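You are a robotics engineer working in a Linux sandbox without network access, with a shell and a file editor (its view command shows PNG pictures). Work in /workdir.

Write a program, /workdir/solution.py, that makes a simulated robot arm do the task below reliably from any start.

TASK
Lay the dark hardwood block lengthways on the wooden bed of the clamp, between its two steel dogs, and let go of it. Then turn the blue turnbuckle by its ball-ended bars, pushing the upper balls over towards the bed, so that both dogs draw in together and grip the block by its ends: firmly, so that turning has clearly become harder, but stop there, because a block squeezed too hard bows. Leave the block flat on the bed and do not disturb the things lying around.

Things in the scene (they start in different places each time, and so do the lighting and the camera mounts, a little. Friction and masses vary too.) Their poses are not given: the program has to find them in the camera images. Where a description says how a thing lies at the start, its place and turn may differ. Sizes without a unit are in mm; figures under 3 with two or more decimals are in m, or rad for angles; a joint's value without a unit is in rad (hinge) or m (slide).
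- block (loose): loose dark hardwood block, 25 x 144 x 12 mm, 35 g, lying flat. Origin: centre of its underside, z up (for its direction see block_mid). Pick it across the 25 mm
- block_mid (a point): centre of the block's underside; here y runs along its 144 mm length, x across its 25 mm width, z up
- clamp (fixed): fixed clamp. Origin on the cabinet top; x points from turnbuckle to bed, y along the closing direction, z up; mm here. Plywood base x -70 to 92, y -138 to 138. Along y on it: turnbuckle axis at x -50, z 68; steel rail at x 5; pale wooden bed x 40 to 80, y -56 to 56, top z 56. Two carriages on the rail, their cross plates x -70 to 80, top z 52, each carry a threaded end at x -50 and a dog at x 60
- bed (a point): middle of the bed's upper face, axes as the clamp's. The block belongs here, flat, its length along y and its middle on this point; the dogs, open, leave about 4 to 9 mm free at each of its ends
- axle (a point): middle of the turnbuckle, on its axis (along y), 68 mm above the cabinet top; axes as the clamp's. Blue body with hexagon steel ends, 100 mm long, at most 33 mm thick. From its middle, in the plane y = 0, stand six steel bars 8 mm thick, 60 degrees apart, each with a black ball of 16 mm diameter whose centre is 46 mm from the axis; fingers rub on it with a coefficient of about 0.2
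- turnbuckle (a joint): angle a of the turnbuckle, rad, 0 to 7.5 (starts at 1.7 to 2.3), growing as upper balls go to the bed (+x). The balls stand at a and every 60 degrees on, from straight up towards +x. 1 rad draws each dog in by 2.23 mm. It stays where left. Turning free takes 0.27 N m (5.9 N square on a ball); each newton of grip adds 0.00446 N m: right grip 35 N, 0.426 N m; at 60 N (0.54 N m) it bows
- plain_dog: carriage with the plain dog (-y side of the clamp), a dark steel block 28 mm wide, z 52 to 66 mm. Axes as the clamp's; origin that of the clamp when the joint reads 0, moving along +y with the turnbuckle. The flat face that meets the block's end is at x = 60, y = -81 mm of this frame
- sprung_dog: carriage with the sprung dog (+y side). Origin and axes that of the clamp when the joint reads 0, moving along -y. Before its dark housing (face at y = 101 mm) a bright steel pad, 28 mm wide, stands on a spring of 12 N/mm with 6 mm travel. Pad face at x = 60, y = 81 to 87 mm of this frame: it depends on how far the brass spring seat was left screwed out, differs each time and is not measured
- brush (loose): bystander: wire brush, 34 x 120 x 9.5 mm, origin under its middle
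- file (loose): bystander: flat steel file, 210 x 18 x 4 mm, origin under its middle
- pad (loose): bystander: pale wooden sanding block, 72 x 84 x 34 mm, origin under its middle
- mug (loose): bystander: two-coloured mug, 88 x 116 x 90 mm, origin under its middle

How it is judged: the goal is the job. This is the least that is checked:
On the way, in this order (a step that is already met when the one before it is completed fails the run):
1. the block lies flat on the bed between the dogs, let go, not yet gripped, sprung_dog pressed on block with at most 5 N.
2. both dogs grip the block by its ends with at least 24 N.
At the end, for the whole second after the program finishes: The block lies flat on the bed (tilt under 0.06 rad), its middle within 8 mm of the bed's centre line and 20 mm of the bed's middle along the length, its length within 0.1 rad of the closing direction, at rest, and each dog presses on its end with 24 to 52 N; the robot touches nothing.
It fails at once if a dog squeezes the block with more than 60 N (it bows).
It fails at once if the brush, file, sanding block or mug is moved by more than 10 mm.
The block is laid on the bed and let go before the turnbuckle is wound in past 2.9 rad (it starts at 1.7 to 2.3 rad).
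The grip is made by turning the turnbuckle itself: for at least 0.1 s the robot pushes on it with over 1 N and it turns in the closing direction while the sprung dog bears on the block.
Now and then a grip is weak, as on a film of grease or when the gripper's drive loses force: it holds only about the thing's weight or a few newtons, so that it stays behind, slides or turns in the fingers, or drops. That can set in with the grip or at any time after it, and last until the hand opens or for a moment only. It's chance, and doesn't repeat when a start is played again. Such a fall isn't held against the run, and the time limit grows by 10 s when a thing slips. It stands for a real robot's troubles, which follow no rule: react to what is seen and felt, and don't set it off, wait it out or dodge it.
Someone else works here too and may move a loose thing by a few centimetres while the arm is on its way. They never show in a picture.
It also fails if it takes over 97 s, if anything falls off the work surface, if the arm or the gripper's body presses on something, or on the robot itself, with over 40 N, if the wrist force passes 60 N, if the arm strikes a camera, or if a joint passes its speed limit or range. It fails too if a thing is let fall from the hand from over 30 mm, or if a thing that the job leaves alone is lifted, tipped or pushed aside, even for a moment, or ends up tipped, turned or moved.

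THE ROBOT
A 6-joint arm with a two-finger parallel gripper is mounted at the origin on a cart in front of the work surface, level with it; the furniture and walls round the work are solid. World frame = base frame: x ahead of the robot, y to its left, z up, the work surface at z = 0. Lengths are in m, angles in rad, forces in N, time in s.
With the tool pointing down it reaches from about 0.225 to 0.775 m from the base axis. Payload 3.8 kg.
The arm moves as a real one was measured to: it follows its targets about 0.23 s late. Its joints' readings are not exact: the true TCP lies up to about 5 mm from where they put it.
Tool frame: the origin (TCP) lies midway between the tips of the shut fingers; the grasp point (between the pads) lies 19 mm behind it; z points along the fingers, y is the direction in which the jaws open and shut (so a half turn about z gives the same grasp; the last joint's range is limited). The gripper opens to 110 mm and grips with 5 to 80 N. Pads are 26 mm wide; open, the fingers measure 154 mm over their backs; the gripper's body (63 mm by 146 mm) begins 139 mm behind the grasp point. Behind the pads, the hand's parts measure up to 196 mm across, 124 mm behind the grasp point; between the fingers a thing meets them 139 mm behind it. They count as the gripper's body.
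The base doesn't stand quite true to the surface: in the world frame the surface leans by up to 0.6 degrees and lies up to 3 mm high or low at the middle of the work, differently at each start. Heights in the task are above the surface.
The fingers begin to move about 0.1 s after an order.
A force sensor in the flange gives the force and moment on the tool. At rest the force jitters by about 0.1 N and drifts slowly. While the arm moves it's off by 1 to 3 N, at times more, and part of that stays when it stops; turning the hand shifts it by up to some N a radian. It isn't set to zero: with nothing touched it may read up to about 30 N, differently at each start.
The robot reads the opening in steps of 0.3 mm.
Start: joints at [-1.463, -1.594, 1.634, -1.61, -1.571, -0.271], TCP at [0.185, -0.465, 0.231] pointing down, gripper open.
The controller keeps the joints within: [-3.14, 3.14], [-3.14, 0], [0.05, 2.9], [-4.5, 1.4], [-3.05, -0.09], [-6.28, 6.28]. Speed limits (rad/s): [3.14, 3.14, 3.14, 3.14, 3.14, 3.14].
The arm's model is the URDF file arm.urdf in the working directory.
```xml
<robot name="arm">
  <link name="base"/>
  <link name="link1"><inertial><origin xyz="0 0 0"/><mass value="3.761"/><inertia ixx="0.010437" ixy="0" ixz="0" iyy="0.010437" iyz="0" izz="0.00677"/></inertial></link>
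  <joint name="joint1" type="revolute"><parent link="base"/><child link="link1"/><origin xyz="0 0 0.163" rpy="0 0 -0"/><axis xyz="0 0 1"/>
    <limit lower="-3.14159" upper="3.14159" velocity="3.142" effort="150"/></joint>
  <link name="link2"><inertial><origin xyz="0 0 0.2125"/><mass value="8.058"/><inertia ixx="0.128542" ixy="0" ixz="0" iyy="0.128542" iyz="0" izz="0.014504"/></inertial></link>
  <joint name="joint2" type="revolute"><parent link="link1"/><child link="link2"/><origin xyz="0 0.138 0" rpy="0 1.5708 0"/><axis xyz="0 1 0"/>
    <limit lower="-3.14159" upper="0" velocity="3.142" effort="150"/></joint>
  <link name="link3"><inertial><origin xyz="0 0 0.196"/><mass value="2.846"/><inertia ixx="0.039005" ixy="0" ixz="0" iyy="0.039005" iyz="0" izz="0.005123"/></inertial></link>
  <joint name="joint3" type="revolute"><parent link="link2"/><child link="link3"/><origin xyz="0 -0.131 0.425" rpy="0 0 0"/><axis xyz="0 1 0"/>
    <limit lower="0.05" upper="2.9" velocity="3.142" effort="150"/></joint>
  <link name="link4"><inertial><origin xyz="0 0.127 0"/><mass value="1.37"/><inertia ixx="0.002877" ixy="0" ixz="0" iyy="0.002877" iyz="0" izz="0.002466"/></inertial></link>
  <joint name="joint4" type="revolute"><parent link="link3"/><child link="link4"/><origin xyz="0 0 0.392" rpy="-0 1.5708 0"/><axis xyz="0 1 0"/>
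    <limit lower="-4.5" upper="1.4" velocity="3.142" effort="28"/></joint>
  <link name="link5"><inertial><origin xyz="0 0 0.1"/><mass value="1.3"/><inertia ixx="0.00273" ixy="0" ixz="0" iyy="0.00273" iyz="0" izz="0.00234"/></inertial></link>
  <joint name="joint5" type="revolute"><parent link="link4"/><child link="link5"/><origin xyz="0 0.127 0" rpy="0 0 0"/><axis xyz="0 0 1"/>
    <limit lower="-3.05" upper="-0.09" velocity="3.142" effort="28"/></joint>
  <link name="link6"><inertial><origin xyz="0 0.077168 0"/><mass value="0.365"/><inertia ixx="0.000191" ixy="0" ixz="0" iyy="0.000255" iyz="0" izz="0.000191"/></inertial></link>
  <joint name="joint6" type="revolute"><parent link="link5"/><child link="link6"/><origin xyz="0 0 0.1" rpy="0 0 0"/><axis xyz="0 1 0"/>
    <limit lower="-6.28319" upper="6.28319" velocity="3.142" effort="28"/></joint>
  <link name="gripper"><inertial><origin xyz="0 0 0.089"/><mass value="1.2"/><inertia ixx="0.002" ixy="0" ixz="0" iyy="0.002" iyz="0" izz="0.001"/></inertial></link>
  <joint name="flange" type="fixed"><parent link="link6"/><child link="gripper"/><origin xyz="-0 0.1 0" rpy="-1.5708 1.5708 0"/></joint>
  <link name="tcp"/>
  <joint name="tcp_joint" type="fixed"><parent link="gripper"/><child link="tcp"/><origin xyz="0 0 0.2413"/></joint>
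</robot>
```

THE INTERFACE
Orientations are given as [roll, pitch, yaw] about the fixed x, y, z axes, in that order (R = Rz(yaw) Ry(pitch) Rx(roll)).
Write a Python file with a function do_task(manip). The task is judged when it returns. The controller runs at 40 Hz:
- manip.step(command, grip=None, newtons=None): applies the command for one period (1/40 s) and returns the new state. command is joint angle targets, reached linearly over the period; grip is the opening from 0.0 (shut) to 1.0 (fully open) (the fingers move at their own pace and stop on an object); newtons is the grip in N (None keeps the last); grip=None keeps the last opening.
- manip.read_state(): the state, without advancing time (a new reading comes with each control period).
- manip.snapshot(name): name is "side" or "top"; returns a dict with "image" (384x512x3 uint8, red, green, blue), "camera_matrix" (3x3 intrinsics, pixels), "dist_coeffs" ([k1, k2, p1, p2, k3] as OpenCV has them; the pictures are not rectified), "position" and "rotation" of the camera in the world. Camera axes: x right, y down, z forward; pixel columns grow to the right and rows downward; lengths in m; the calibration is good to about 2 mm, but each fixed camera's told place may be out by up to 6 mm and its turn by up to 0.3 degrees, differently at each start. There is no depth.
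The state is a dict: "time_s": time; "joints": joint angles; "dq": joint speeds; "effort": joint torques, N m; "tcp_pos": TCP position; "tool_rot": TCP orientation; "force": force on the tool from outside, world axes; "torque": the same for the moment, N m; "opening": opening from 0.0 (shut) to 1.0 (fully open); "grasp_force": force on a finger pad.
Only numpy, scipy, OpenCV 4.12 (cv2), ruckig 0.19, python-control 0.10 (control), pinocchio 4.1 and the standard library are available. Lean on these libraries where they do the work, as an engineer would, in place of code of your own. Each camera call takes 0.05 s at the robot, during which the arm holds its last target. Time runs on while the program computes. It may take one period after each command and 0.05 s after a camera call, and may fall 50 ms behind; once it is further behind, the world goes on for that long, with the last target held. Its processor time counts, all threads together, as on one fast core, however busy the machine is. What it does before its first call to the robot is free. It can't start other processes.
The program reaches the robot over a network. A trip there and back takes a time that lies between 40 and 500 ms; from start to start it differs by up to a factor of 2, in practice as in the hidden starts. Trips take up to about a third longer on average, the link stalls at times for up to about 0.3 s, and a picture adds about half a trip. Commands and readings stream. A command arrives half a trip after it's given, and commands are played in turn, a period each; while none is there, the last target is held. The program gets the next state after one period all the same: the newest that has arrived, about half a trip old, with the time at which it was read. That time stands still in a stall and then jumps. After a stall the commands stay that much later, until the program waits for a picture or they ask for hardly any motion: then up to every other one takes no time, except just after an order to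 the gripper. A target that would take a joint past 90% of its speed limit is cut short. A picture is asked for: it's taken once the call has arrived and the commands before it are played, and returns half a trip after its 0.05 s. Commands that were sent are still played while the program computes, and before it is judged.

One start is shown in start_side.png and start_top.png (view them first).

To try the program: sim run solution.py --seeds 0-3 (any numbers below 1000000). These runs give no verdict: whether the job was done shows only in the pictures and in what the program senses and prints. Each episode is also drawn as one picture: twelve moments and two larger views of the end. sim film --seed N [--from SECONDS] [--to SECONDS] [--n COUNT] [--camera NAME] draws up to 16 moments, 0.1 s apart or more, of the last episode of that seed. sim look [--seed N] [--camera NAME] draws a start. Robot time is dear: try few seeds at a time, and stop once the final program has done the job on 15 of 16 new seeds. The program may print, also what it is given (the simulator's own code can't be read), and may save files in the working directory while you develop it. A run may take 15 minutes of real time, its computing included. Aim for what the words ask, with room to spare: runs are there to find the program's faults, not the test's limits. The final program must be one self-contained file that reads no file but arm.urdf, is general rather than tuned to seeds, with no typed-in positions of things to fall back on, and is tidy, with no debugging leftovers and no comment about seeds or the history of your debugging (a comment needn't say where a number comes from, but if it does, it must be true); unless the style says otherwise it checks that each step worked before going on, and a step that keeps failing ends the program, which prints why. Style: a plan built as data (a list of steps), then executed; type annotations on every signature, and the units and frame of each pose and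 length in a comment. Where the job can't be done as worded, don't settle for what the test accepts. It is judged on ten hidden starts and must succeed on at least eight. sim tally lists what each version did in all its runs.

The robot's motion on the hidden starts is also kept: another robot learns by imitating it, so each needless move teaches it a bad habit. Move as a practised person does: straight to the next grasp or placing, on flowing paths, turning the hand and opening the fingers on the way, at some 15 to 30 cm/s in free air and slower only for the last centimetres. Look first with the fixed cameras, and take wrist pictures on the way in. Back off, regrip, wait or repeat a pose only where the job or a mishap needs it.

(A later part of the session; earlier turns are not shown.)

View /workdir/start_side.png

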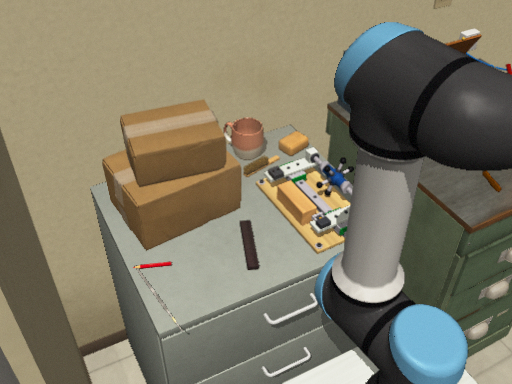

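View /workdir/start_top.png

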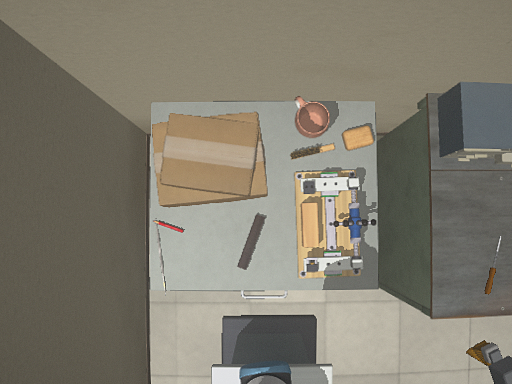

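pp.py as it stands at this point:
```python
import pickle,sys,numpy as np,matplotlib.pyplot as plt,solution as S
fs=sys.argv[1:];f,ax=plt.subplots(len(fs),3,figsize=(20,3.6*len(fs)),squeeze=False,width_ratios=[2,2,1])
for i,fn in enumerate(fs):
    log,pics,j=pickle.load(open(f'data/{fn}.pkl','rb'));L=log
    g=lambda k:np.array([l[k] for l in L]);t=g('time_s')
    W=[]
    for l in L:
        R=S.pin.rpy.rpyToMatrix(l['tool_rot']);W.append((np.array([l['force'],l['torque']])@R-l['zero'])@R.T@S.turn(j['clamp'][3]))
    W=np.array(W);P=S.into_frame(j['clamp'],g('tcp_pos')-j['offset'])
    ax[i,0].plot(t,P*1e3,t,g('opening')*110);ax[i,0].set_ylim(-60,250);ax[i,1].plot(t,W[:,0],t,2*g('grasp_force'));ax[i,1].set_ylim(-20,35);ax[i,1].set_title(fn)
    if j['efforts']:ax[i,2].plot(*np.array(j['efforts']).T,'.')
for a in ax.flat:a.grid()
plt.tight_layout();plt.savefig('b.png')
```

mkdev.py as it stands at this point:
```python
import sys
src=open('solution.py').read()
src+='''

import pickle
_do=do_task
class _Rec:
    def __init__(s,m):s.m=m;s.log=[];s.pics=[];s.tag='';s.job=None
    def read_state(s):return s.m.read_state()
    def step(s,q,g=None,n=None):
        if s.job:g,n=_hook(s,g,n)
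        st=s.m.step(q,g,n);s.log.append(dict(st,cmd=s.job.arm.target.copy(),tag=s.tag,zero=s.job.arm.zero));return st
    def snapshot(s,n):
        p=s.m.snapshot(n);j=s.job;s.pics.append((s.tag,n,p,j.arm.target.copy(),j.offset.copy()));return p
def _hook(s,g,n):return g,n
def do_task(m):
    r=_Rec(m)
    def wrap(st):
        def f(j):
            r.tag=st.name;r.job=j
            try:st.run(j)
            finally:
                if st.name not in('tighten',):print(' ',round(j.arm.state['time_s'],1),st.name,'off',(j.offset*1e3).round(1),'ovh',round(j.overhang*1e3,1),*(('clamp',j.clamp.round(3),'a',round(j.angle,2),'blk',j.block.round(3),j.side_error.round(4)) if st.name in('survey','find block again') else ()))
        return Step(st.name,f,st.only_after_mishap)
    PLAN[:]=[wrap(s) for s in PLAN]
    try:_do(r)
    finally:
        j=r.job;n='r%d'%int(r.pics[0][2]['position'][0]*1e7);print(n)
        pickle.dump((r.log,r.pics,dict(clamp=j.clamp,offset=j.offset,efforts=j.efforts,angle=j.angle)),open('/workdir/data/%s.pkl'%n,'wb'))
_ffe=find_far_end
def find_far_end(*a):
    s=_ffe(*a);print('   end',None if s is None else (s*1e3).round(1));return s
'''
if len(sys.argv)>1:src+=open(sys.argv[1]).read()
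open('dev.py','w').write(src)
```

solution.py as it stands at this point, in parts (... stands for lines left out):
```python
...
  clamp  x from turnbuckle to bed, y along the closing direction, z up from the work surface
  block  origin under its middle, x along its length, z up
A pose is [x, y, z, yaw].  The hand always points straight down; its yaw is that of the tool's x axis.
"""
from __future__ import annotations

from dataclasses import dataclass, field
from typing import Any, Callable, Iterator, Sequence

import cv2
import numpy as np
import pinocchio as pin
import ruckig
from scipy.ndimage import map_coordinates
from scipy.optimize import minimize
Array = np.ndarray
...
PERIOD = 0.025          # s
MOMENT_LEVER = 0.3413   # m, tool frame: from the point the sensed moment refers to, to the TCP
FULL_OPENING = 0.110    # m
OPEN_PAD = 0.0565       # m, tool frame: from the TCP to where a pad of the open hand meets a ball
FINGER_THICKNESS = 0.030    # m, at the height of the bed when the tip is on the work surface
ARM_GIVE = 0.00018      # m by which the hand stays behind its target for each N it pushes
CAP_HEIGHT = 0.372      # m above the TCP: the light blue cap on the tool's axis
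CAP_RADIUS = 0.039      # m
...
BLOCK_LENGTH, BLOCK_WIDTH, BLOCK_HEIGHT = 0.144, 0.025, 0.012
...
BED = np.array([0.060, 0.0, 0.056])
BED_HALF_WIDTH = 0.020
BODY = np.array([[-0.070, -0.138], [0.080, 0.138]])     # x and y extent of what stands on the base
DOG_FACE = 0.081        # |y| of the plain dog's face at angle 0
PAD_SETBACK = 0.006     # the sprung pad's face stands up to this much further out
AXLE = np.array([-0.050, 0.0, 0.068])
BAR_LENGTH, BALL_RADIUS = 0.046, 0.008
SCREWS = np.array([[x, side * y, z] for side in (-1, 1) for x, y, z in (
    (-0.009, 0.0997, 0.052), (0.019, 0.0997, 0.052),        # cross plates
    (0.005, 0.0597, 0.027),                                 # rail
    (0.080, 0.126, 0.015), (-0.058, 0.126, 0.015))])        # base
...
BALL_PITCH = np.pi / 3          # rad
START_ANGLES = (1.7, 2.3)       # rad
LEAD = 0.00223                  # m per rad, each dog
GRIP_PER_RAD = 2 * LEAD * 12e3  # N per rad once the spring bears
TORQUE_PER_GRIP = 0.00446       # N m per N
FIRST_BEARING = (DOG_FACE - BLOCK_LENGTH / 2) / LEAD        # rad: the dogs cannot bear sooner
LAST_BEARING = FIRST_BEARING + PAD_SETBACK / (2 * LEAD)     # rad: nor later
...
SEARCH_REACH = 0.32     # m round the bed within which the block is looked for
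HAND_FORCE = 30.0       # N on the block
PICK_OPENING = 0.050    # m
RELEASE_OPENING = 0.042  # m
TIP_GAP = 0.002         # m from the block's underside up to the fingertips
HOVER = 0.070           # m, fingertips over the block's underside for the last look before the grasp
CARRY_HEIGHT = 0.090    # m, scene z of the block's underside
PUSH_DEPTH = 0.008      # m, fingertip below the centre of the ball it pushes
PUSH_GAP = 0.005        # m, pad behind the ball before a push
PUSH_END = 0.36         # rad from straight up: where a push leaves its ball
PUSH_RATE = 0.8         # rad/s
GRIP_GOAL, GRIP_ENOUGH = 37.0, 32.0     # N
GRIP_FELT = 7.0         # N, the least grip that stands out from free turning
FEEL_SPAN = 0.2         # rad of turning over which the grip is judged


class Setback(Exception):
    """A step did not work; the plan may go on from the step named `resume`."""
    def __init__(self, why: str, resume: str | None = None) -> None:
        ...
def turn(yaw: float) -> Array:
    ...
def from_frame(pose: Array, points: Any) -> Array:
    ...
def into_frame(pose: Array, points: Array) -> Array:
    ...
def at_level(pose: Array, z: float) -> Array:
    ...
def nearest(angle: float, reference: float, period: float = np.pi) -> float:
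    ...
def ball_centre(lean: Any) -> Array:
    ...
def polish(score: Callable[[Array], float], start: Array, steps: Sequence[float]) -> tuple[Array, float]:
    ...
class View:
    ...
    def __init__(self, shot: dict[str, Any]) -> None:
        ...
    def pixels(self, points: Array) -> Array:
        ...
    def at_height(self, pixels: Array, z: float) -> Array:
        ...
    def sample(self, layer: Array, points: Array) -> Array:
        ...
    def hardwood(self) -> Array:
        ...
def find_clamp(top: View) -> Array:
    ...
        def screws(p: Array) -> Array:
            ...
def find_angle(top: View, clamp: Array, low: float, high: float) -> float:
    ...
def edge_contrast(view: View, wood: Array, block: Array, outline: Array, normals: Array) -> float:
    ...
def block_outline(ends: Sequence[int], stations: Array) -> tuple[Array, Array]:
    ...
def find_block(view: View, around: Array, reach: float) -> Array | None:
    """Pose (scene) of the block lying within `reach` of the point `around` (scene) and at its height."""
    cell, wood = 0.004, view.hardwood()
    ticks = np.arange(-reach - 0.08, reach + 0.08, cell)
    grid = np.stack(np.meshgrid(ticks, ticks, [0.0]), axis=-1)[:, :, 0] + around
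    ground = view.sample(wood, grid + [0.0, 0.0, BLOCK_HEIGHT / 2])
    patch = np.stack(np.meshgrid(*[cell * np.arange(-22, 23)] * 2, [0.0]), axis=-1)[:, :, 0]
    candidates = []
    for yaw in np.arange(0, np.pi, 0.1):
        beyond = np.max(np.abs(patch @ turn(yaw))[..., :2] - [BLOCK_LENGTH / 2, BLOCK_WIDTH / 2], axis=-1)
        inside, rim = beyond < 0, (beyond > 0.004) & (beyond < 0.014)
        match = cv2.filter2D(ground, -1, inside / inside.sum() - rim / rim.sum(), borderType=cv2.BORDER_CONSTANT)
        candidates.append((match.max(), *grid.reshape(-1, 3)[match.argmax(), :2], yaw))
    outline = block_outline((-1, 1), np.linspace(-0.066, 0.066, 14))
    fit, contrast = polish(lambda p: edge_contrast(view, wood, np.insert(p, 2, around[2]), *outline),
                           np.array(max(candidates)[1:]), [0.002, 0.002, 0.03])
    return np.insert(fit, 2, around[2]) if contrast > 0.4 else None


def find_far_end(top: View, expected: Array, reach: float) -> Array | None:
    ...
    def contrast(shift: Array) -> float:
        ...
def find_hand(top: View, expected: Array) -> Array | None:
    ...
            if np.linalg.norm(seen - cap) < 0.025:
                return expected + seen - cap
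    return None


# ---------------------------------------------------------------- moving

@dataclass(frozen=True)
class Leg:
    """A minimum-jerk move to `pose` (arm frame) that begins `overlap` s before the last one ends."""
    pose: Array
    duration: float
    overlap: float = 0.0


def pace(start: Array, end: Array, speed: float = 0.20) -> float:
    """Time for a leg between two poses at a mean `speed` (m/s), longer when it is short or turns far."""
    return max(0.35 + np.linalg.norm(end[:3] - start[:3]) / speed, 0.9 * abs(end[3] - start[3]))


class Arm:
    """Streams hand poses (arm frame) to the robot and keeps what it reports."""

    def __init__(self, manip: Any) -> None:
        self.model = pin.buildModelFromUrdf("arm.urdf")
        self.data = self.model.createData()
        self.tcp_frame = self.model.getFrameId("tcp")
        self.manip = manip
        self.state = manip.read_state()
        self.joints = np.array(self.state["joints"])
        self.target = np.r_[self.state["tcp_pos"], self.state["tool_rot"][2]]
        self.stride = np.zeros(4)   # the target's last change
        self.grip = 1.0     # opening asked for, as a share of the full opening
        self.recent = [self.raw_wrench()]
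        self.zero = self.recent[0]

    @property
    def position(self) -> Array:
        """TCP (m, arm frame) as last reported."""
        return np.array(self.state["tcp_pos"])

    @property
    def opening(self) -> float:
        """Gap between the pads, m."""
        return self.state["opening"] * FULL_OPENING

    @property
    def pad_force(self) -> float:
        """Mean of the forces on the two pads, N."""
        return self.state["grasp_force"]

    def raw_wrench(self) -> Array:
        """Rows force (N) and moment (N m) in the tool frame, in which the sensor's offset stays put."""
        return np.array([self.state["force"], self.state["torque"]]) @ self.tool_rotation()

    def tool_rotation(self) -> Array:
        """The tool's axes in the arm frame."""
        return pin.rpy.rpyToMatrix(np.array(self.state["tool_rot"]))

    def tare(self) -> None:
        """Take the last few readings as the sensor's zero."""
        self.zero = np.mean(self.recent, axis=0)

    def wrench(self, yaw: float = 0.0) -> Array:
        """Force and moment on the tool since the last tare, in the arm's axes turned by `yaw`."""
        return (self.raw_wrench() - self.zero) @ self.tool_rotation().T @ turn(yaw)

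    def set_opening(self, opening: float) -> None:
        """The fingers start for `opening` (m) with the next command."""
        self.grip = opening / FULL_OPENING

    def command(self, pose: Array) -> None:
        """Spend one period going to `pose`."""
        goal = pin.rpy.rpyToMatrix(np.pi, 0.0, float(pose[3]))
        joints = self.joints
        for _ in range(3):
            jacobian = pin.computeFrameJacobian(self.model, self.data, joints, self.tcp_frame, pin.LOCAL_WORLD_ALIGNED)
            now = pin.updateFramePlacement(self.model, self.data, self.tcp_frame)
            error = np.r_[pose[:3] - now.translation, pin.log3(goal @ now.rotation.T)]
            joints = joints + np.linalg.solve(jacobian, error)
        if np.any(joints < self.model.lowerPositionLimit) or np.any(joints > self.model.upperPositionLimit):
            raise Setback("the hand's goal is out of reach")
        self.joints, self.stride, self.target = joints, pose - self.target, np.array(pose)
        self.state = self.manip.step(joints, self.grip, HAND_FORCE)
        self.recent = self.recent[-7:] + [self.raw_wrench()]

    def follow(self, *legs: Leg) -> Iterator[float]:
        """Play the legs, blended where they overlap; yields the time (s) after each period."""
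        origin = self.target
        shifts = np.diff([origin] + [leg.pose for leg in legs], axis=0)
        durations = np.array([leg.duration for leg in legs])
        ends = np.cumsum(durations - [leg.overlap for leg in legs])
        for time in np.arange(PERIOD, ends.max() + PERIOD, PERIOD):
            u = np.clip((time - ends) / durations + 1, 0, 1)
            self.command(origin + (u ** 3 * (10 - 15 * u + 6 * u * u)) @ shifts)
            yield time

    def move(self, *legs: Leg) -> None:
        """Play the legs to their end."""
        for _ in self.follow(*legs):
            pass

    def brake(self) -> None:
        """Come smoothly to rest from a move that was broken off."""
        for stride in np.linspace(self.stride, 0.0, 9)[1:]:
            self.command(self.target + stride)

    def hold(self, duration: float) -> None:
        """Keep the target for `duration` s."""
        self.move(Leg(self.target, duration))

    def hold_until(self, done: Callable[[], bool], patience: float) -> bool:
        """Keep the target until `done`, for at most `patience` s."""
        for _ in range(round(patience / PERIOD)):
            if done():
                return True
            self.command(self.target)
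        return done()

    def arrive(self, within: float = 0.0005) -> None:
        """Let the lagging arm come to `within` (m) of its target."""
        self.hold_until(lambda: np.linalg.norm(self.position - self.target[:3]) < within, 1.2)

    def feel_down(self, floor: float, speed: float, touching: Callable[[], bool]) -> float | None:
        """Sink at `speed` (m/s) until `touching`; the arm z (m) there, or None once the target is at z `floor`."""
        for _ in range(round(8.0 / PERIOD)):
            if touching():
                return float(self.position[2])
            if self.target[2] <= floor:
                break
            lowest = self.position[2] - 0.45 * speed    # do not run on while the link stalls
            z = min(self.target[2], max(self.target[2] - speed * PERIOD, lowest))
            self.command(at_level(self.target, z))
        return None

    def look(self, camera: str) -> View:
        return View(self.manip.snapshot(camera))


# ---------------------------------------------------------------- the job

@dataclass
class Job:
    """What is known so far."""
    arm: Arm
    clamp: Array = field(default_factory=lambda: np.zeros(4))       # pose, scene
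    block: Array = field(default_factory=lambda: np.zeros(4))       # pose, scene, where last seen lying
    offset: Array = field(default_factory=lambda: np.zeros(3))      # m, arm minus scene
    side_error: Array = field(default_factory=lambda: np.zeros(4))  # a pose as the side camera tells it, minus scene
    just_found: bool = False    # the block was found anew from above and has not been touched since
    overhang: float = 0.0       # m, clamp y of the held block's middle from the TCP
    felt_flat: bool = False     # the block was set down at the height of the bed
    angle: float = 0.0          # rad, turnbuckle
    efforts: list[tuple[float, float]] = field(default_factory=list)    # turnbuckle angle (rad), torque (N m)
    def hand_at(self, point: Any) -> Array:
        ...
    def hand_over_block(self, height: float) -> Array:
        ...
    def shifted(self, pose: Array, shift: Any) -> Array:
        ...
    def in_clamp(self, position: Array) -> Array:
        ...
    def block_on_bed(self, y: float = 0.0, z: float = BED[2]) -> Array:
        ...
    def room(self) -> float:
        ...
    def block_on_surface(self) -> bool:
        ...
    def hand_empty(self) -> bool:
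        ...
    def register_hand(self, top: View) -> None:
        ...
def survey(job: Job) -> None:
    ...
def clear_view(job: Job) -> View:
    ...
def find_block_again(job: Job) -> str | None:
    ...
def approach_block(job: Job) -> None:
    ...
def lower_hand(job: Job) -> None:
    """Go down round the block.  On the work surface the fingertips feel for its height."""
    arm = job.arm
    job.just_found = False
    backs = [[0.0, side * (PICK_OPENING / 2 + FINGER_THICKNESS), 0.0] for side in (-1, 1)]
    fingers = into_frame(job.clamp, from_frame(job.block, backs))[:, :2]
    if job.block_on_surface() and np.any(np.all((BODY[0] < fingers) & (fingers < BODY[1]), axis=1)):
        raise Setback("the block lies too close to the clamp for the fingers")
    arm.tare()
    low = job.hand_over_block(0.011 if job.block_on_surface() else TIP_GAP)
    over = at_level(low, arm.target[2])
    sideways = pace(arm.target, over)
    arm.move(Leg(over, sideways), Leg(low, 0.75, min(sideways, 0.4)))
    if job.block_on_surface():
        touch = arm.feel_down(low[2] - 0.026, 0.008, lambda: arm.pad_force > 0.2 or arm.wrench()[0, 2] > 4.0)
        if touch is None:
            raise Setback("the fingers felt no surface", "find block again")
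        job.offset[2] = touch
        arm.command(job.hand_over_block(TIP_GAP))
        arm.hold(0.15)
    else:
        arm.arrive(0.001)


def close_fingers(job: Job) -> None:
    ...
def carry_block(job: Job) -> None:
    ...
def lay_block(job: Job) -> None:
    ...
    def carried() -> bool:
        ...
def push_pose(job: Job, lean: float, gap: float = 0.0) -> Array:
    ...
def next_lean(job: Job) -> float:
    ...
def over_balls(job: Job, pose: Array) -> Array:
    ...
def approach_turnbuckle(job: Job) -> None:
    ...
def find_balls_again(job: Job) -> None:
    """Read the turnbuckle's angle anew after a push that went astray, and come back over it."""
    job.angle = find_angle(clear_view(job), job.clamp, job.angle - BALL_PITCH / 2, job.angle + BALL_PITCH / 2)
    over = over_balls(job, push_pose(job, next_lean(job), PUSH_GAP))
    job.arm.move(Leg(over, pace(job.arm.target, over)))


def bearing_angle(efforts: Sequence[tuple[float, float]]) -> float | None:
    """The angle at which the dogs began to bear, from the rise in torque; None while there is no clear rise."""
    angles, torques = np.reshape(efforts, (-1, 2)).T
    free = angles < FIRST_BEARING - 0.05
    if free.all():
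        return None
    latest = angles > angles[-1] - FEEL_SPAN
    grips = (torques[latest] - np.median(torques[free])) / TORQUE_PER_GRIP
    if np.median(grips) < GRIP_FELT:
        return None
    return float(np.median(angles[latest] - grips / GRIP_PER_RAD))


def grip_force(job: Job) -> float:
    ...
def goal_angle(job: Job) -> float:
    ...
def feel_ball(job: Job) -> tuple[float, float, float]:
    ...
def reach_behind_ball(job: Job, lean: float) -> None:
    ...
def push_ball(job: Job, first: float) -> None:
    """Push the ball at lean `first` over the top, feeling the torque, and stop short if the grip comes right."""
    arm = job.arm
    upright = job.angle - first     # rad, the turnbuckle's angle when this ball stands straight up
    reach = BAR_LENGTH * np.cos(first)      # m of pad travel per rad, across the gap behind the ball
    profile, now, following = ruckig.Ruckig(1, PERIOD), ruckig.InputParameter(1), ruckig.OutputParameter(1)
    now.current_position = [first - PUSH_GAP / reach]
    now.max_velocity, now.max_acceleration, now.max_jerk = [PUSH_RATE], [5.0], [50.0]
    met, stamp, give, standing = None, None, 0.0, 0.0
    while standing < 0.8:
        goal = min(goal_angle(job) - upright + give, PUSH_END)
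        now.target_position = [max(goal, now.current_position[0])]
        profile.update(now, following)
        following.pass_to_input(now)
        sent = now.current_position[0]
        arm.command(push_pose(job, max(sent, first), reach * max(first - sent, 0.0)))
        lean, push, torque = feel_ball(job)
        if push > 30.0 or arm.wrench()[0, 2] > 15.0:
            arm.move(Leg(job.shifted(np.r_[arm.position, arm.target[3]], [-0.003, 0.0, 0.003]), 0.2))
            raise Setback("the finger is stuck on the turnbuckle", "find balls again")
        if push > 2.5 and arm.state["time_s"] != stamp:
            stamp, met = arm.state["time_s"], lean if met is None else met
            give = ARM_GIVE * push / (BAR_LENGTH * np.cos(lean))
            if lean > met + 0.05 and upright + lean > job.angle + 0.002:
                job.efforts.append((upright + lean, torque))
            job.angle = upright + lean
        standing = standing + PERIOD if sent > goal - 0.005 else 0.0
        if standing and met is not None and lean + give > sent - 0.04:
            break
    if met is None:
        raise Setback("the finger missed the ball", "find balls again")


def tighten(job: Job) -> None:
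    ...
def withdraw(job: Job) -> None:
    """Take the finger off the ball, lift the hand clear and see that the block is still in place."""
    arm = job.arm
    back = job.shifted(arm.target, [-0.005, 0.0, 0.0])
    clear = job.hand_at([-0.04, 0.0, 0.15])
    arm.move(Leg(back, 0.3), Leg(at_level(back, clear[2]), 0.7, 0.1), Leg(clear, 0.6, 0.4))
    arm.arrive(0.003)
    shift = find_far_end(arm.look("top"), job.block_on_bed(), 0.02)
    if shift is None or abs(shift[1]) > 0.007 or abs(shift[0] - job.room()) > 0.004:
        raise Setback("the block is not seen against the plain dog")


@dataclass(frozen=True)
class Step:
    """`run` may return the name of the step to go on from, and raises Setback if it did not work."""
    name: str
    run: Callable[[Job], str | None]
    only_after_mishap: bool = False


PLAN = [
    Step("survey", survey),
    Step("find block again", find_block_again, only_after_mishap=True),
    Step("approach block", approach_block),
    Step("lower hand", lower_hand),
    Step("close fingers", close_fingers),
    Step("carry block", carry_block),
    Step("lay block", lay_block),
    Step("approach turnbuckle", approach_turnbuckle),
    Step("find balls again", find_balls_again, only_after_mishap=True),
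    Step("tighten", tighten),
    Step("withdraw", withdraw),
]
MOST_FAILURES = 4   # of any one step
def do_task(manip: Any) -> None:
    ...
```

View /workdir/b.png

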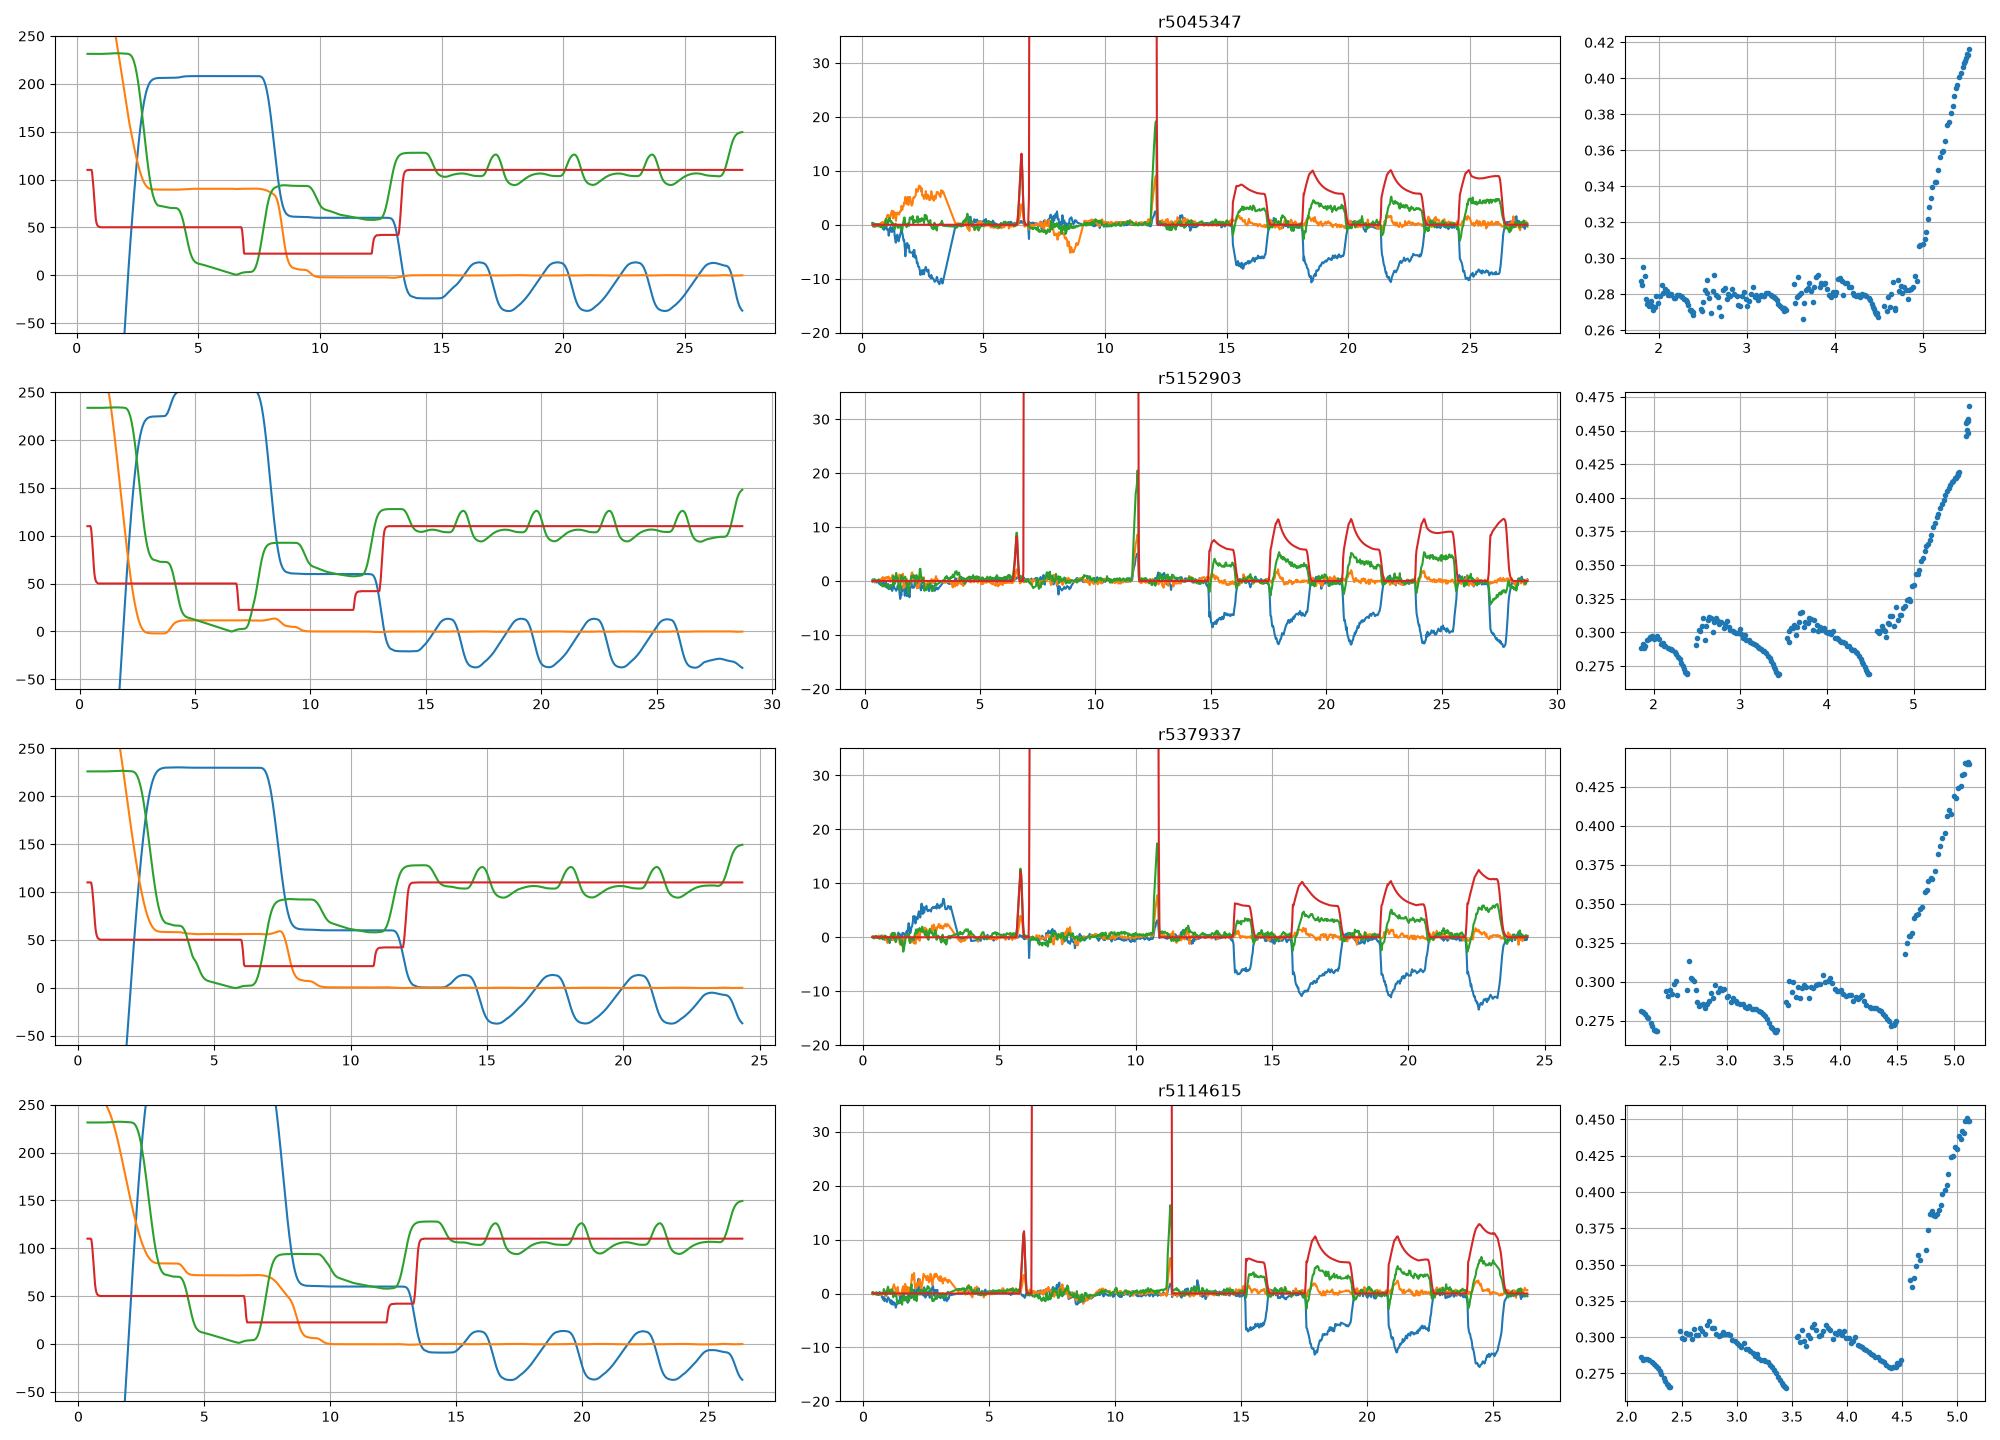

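```bash
cd /workdir; cat > ed.py <<'E'
s=open('solution.py').read()
def R(a,b):
    global s
    assert s.count(a)==1,a
    s=s.replace(a,b)
a=s.index('    def raw_wrench(');b=s.index('    def tare(')
s=s[:a]+'''    def raw_wrench(self) -> Array:
        """Rows force (N) and moment (N m), arm axes, with the sensor's offset."""
        return np.array([self.state["force"], self.state["torque"]])

'''+s[b:]
R('''"""Take the last few readings as the sensor's zero."""''','''"""Take the last few readings as the sensor's zero; it holds until the hand is turned."""''')
R("@ self.tool_rotation().T @ turn(yaw)","@ turn(yaw)")
R('''    efforts: list[tuple[float, float]] = field(default_factory=list)    # turnbuckle angle (rad), torque (N m)''','''    efforts: list[Effort] = field(default_factory=list)''')
R('''@dataclass
class Job:''','''class Effort(NamedTuple):
    """One reading taken while the turnbuckle turned."""
    angle: float    # rad, turnbuckle
    lean: float     # rad, of the pushed ball from straight up
    torque: float   # N m


@dataclass
class Job:''')
R("Iterator, Sequence","Iterator, NamedTuple, Sequence")
R("efforts: Sequence[tuple[float, float]]","efforts: Sequence[Effort]")
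R("angles, torques = np.reshape(efforts, (-1, 2)).T","angles, leans, torques = np.reshape(efforts, (-1, 3)).T")
R('''    grips = (torques[latest] - np.median(torques[free])) / TORQUE_PER_GRIP
''','''    # Comparing with free turning at the same lean cancels the errors that repeat with every push.
    free_torque = np.polynomial.Polynomial.fit(leans[free], torques[free], 2)
    grips = (torques[latest] - free_torque(leans[latest])) / TORQUE_PER_GRIP
''')
R("job.efforts.append((upright + lean, torque))","job.efforts.append(Effort(upright + lean, lean, torque))")
R("37.0, 32.0 ","37.0, 31.0 ")
R('''    arm.move(Leg(over, sideways), Leg(low, 0.75, min(sideways, 0.4)))
''','''    for _ in arm.follow(Leg(over, sideways), Leg(low, 0.75, min(sideways, 0.4))):
        if arm.pad_force > 1.0:
            arm.command(at_level(arm.target, arm.position[2]))
            raise Setback("a finger came down on something", "find block again")
''')
open('solution.py','w').write(s)
E
python ed.py; sed -i "s/plot(\*np.array(j\['efforts'\]).T/plot(*np.array(j['efforts']).T[[0,-1]]/" pp.py; sed -i "s/efforts=j.efforts/efforts=[tuple(e) for e in j.efforts]/" mkdev.py
cat > inj.py <<'E'
# fault injection; the case is picked by a counter file
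import os
_k=0
while True:
    try:os.close(os.open('/tmp/inj%d'%_k,os.O_CREAT|os.O_EXCL));break
    except FileExistsError:_k+=1
_case=CASES[_k%len(CASES)];print('CASE',_case)
_n=[0,0]
def _hook(s,g,n):
    if _case[0]=='drop' and s.tag==_case[1]:
        _n[0]+=1
        if _case[2]<=_n[0]<_case[2]+10:return .26,n
    if _case[0]=='bias' and s.tag=='carry block':_n[0]+=1
    return g,n
if _case[0]=='bias':
    _f2=find_far_end
    def find_far_end(*a):
        r=_f2(*a);_n[1]+=1
        return r+[_case[1],0,0] if _n[1]==1 else r
if _case[0]=='angle':
    _fa=find_angle
    def find_angle(*a):
        _n[1]+=1;return _fa(*a)+(_case[1] if _n[1]==1 else 0)
E
rm -f /tmp/inj?; (echo "CASES=[('drop','carry block',2),('drop','carry block',27),('drop','lay block',5),('bias',.008),('bias',-.012),('angle',.3)]"; cat inj.py) > i.py; python mkdev.py i.py; sim run dev.py --seeds 6-11
```

```text
seed 6: ran (2.63 s)
  peaks (forces smoothed over 0.04 s; joint_speed as a share of its limit): {'wrist_N': 0.03, 'joint_speed': 0.0}
  printed:
    CASE ('drop', 'lay block', 5)
      0.0 survey off [0. 0. 0.] ovh 0.0 clamp [ 0.519 -0.19   0.     1.535] a 0.0 blk [0. 0. 0. 0.] [0. 0. 0. 0.]
    survey: the turnbuckle's balls are not to be seen
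      0.0 survey off [0. 0. 0.] ovh 0.0 clamp [ 0.519 -0.19   0.     1.535] a 0.0 blk [0. 0. 0. 0.] [0. 0. 0. 0.]
    survey: the turnbuckle's balls are not to be seen
      0.0 survey off [0. 0. 0.] ovh 0.0 clamp [ 0.519 -0.19   0.     1.535] a 0.0 blk [0. 0. 0. 0.] [0. 0. 0. 0.]
    survey: the turnbuckle's balls are not to be seen
      0.0 survey off [0. 0. 0.] ovh 0.0 clamp [ 0.519 -0.19   0.     1.535] a 0.0 blk [0. 0. 0. 0.] [0. 0. 0. 0.]
    survey: the turnbuckle's balls are not to be seen
    giving up
    r5220799
seed 7: ran (33.22 s, 0.07 s of it while the program computed)
  peaks (forces smoothed over 0.04 s; joint_speed as a share of its limit): {'wrist_N': 17.72, 'joint_speed': 0.44}
  printed:
    CASE ('drop', 'carry block', 2)
      0.0 survey off [0. 0. 0.] ovh 0.0 clamp [0. 0. 0. 0.] a 0.0 blk [0. 0. 0. 0.] [0. 0. 0. 0.]
    survey: the clamp is not to be seen
      0.0 survey off [0. 0. 0.] ovh 0.0 clamp [ 0.508 -0.114  0.     1.493] a 1.89 blk [0.422 0.185 0.    0.101] [-0.0014  0.0044  0.     -0.0005]
      4.0 approach block off [-1.1  3.   0. ] ovh 0.0
      6.7 lower hand off [-1.1  3.   3.5] ovh 0.0
      7.0 close fingers off [-1.1  3.   3.5] ovh 0.0
      7.8 carry block off [-1.1  3.   3.5] ovh 0.0
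    carry block: the block slipped from the fingers
    the block has moved
      8.6 approach block off [-0.4  2.5  3.5] ovh 0.0
      11.8 lower hand off [-0.4  2.5  3.5] ovh 0.0
      12.2 close fingers off [-0.4  2.5  3.5] ovh 0.0
       end [-1.4 -0.2  0. ]
      14.7 carry block off [0.3 2.7 3.5] ovh 1.4
      17.9 lay block off [0.3 2.7 1.5] ovh 1.4
       end [0.2 0.7 0. ]
      19.7 approach turnbuckle off [0.3 2.7 1.5] ovh 1.4
    gripped with about 35 N at 4.89 rad
       end [-1.8  0.6  0. ]
      31.7 withdraw off [0.3 2.7 1.5] ovh 1.4
    done
    r5225407
seed 8: ran (40.33 s, 0.15 s of it while the program computed)
  peaks (forces smoothed over 0.04 s; joint_speed as a share of its limit): {'wrist_N': 18.09, 'joint_speed': 0.4}; upsets: ['block was moved 16 mm at 2.9 s']
  printed:
    CASE ('drop', 'carry block', 27)
      0.0 survey off [0. 0. 0.] ovh 0.0 clamp [ 0.527 -0.176  0.     1.651] a 1.81 blk [0.441 0.108 0.    0.414] [ 0.0006 -0.0076  0.      0.0026]
    the block has moved
      3.6 approach block off [-1.1  3.8  0. ] ovh 0.0
      6.6 lower hand off [-1.1  3.8  1.9] ovh 0.0
      6.9 close fingers off [-1.1  3.8  1.9] ovh 0.0
      8.3 carry block off [-1.1  3.8  1.9] ovh 0.0
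    carry block: the block slipped from the fingers
      10.5 find block again off [-1.1  3.8  1.9] ovh 0.0 clamp [ 0.527 -0.176  0.     1.651] a 1.81 blk [0.447 0.11  0.    0.31 ] [ 0.0006 -0.0076  0.      0.0026]
      13.0 approach block off [-0.8  4.1  1.9] ovh 0.0
      16.1 lower hand off [-0.8  4.1  1.8] ovh 0.0
      16.4 close fingers off [-0.8  4.1  1.8] ovh 0.0
       end [-1.9  0.5  0. ]
      18.9 carry block off [1.  3.7 1.8] ovh 1.9
      21.8 lay block off [1.  3.7 1.2] ovh 1.9
       end [-1.   0.6  0. ]
      23.6 approach turnbuckle off [1.  3.7 1.2] ovh 1.9
    gripped with about 35 N at 5.84 rad
       end [-3.5  0.4  0. ]
      38.8 withdraw off [1.  3.7 1.2] ovh 1.9
    done
    r5080030
seed 9: ran (2.87 s)
  peaks (forces smoothed over 0.04 s; joint_speed as a share of its limit): {'wrist_N': 0.04, 'joint_speed': 0.0}
  printed:
    CASE ('bias', 0.008)
      0.0 survey off [0. 0. 0.] ovh 0.0 clamp [0. 0. 0. 0.] a 0.0 blk [0. 0. 0. 0.] [0. 0. 0. 0.]
    survey: the clamp is not to be seen
      0.0 survey off [0. 0. 0.] ovh 0.0 clamp [0. 0. 0. 0.] a 0.0 blk [0. 0. 0. 0.] [0. 0. 0. 0.]
    survey: the clamp is not to be seen
      0.0 survey off [0. 0. 0.] ovh 0.0 clamp [0. 0. 0. 0.] a 0.0 blk [0. 0. 0. 0.] [0. 0. 0. 0.]
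    survey: the clamp is not to be seen
      0.0 survey off [0. 0. 0.] ovh 0.0 clamp [0. 0. 0. 0.] a 0.0 blk [0. 0. 0. 0.] [0. 0. 0. 0.]
    survey: the clamp is not to be seen
    giving up
    r5112958
seed 10: ran (39.38 s, 0.14 s of it while the program computed)
  peaks (forces smoothed over 0.04 s; joint_speed as a share of its limit): {'wrist_N': 14.99, 'joint_speed': 0.39}
  printed:
    CASE ('angle', 0.3)
      0.0 survey off [0. 0. 0.] ovh 0.0 clamp [ 0.512 -0.161  0.     1.564] a 2.22 blk [0.435 0.097 0.    2.979] [-0.0008  0.0052  0.      0.0081]
      3.4 approach block off [-2.1  1.2  0. ] ovh 0.0
    approach block: the block is not under the hand
      6.6 find block again off [-2.1  1.2  0. ] ovh 0.0 clamp [ 0.512 -0.161  0.     1.564] a 2.22 blk [0.435 0.097 0.    2.981] [-0.0008  0.0052  0.      0.0081]
      8.9 approach block off [-2.3  1.4  0. ] ovh 0.0
      11.3 lower hand off [-2.3  1.4  4.5] ovh 0.0
      11.6 close fingers off [-2.3  1.4  4.5] ovh 0.0
       end [0.  2.2 0. ]
      13.9 carry block off [ 0.3 -0.8  4.5] ovh -0.0
      16.9 lay block off [ 0.3 -0.8  3.2] ovh -0.0
       end [-0.1  0.3  0. ]
      18.6 approach turnbuckle off [ 0.3 -0.8  3.2] ovh -0.0
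    tighten: the finger is stuck on the turnbuckle
      22.4 find balls again off [ 0.3 -0.8  3.2] ovh -0.0
    gripped with about 36 N at 5.95 rad
       end [-4.3 -0.3  0. ]
      37.9 withdraw off [ 0.3 -0.8  3.2] ovh -0.0
    done
    r5264639
seed 11: ran (37.6 s, 0.08 s of it while the program computed)
  peaks (forces smoothed over 0.04 s; joint_speed as a share of its limit): {'wrist_N': 15.27, 'joint_speed': 0.37}
  printed:
    CASE ('bias', -0.012)
      0.0 survey off [0. 0. 0.] ovh 0.0 clamp [ 0.466 -0.148  0.     1.43 ] a 1.77 blk [0.457 0.058 0.    0.326] [ 0.0143  0.0044  0.     -0.003 ]
      3.3 approach block off [5.4 2.5 0. ] ovh 0.0
      7.0 lower hand off [ 5.4  2.5 -1.6] ovh 0.0
      7.3 close fingers off [ 5.4  2.5 -1.6] ovh 0.0
       end [ 0.3 -0.2  0. ]
      9.1 carry block off [ 6.1  2.7 -1.6] ovh 11.7
      10.7 lay block off [ 6.1  2.7 -1.6] ovh 11.7
       end [10.9 -1.7  0. ]
      12.2 approach turnbuckle off [ 6.1  2.7 -1.6] ovh 11.7
    approach turnbuckle: the block does not lie between the dogs
      14.3 find block again off [ 6.1  2.7 -1.6] ovh 11.7 clamp [ 0.466 -0.148  0.     1.43 ] a 1.77 blk [ 0.485 -0.092  0.056  2.995] [ 0.0143  0.0044  0.     -0.003 ]
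      15.9 approach block off [ 5.8  2.3 -1.6] ovh 11.7
      17.3 lower hand off [ 5.8  2.3 -1.6] ovh 11.7
      17.7 close fingers off [ 5.8  2.3 -1.6] ovh 11.7
       end [ 0.3 -1.6  0. ]
      18.8 carry block off [ 5.6  4.  -1.6] ovh -0.3
      22.1 lay block off [ 5.6  4.  -3.1] ovh -0.3
       end [-0.8  0.8  0. ]
      23.9 approach turnbuckle off [ 5.6  4.  -3.1] ovh -0.3
    gripped with about 35 N at 4.81 rad
       end [-1.8  1.1  0. ]
      36.1 withdraw off [ 5.6  4.  -3.1] ovh -0.3
    done
    r4998450
seed 7 drawn, picture: /workdir/pics/film_20_7.png
seed 8 drawn, picture: /workdir/pics/film_20_8.png
seed 10 drawn, picture: /workdir/pics/film_20_10.png
seed 11 drawn, picture: /workdir/pics/film_20_11.png
6 run
```

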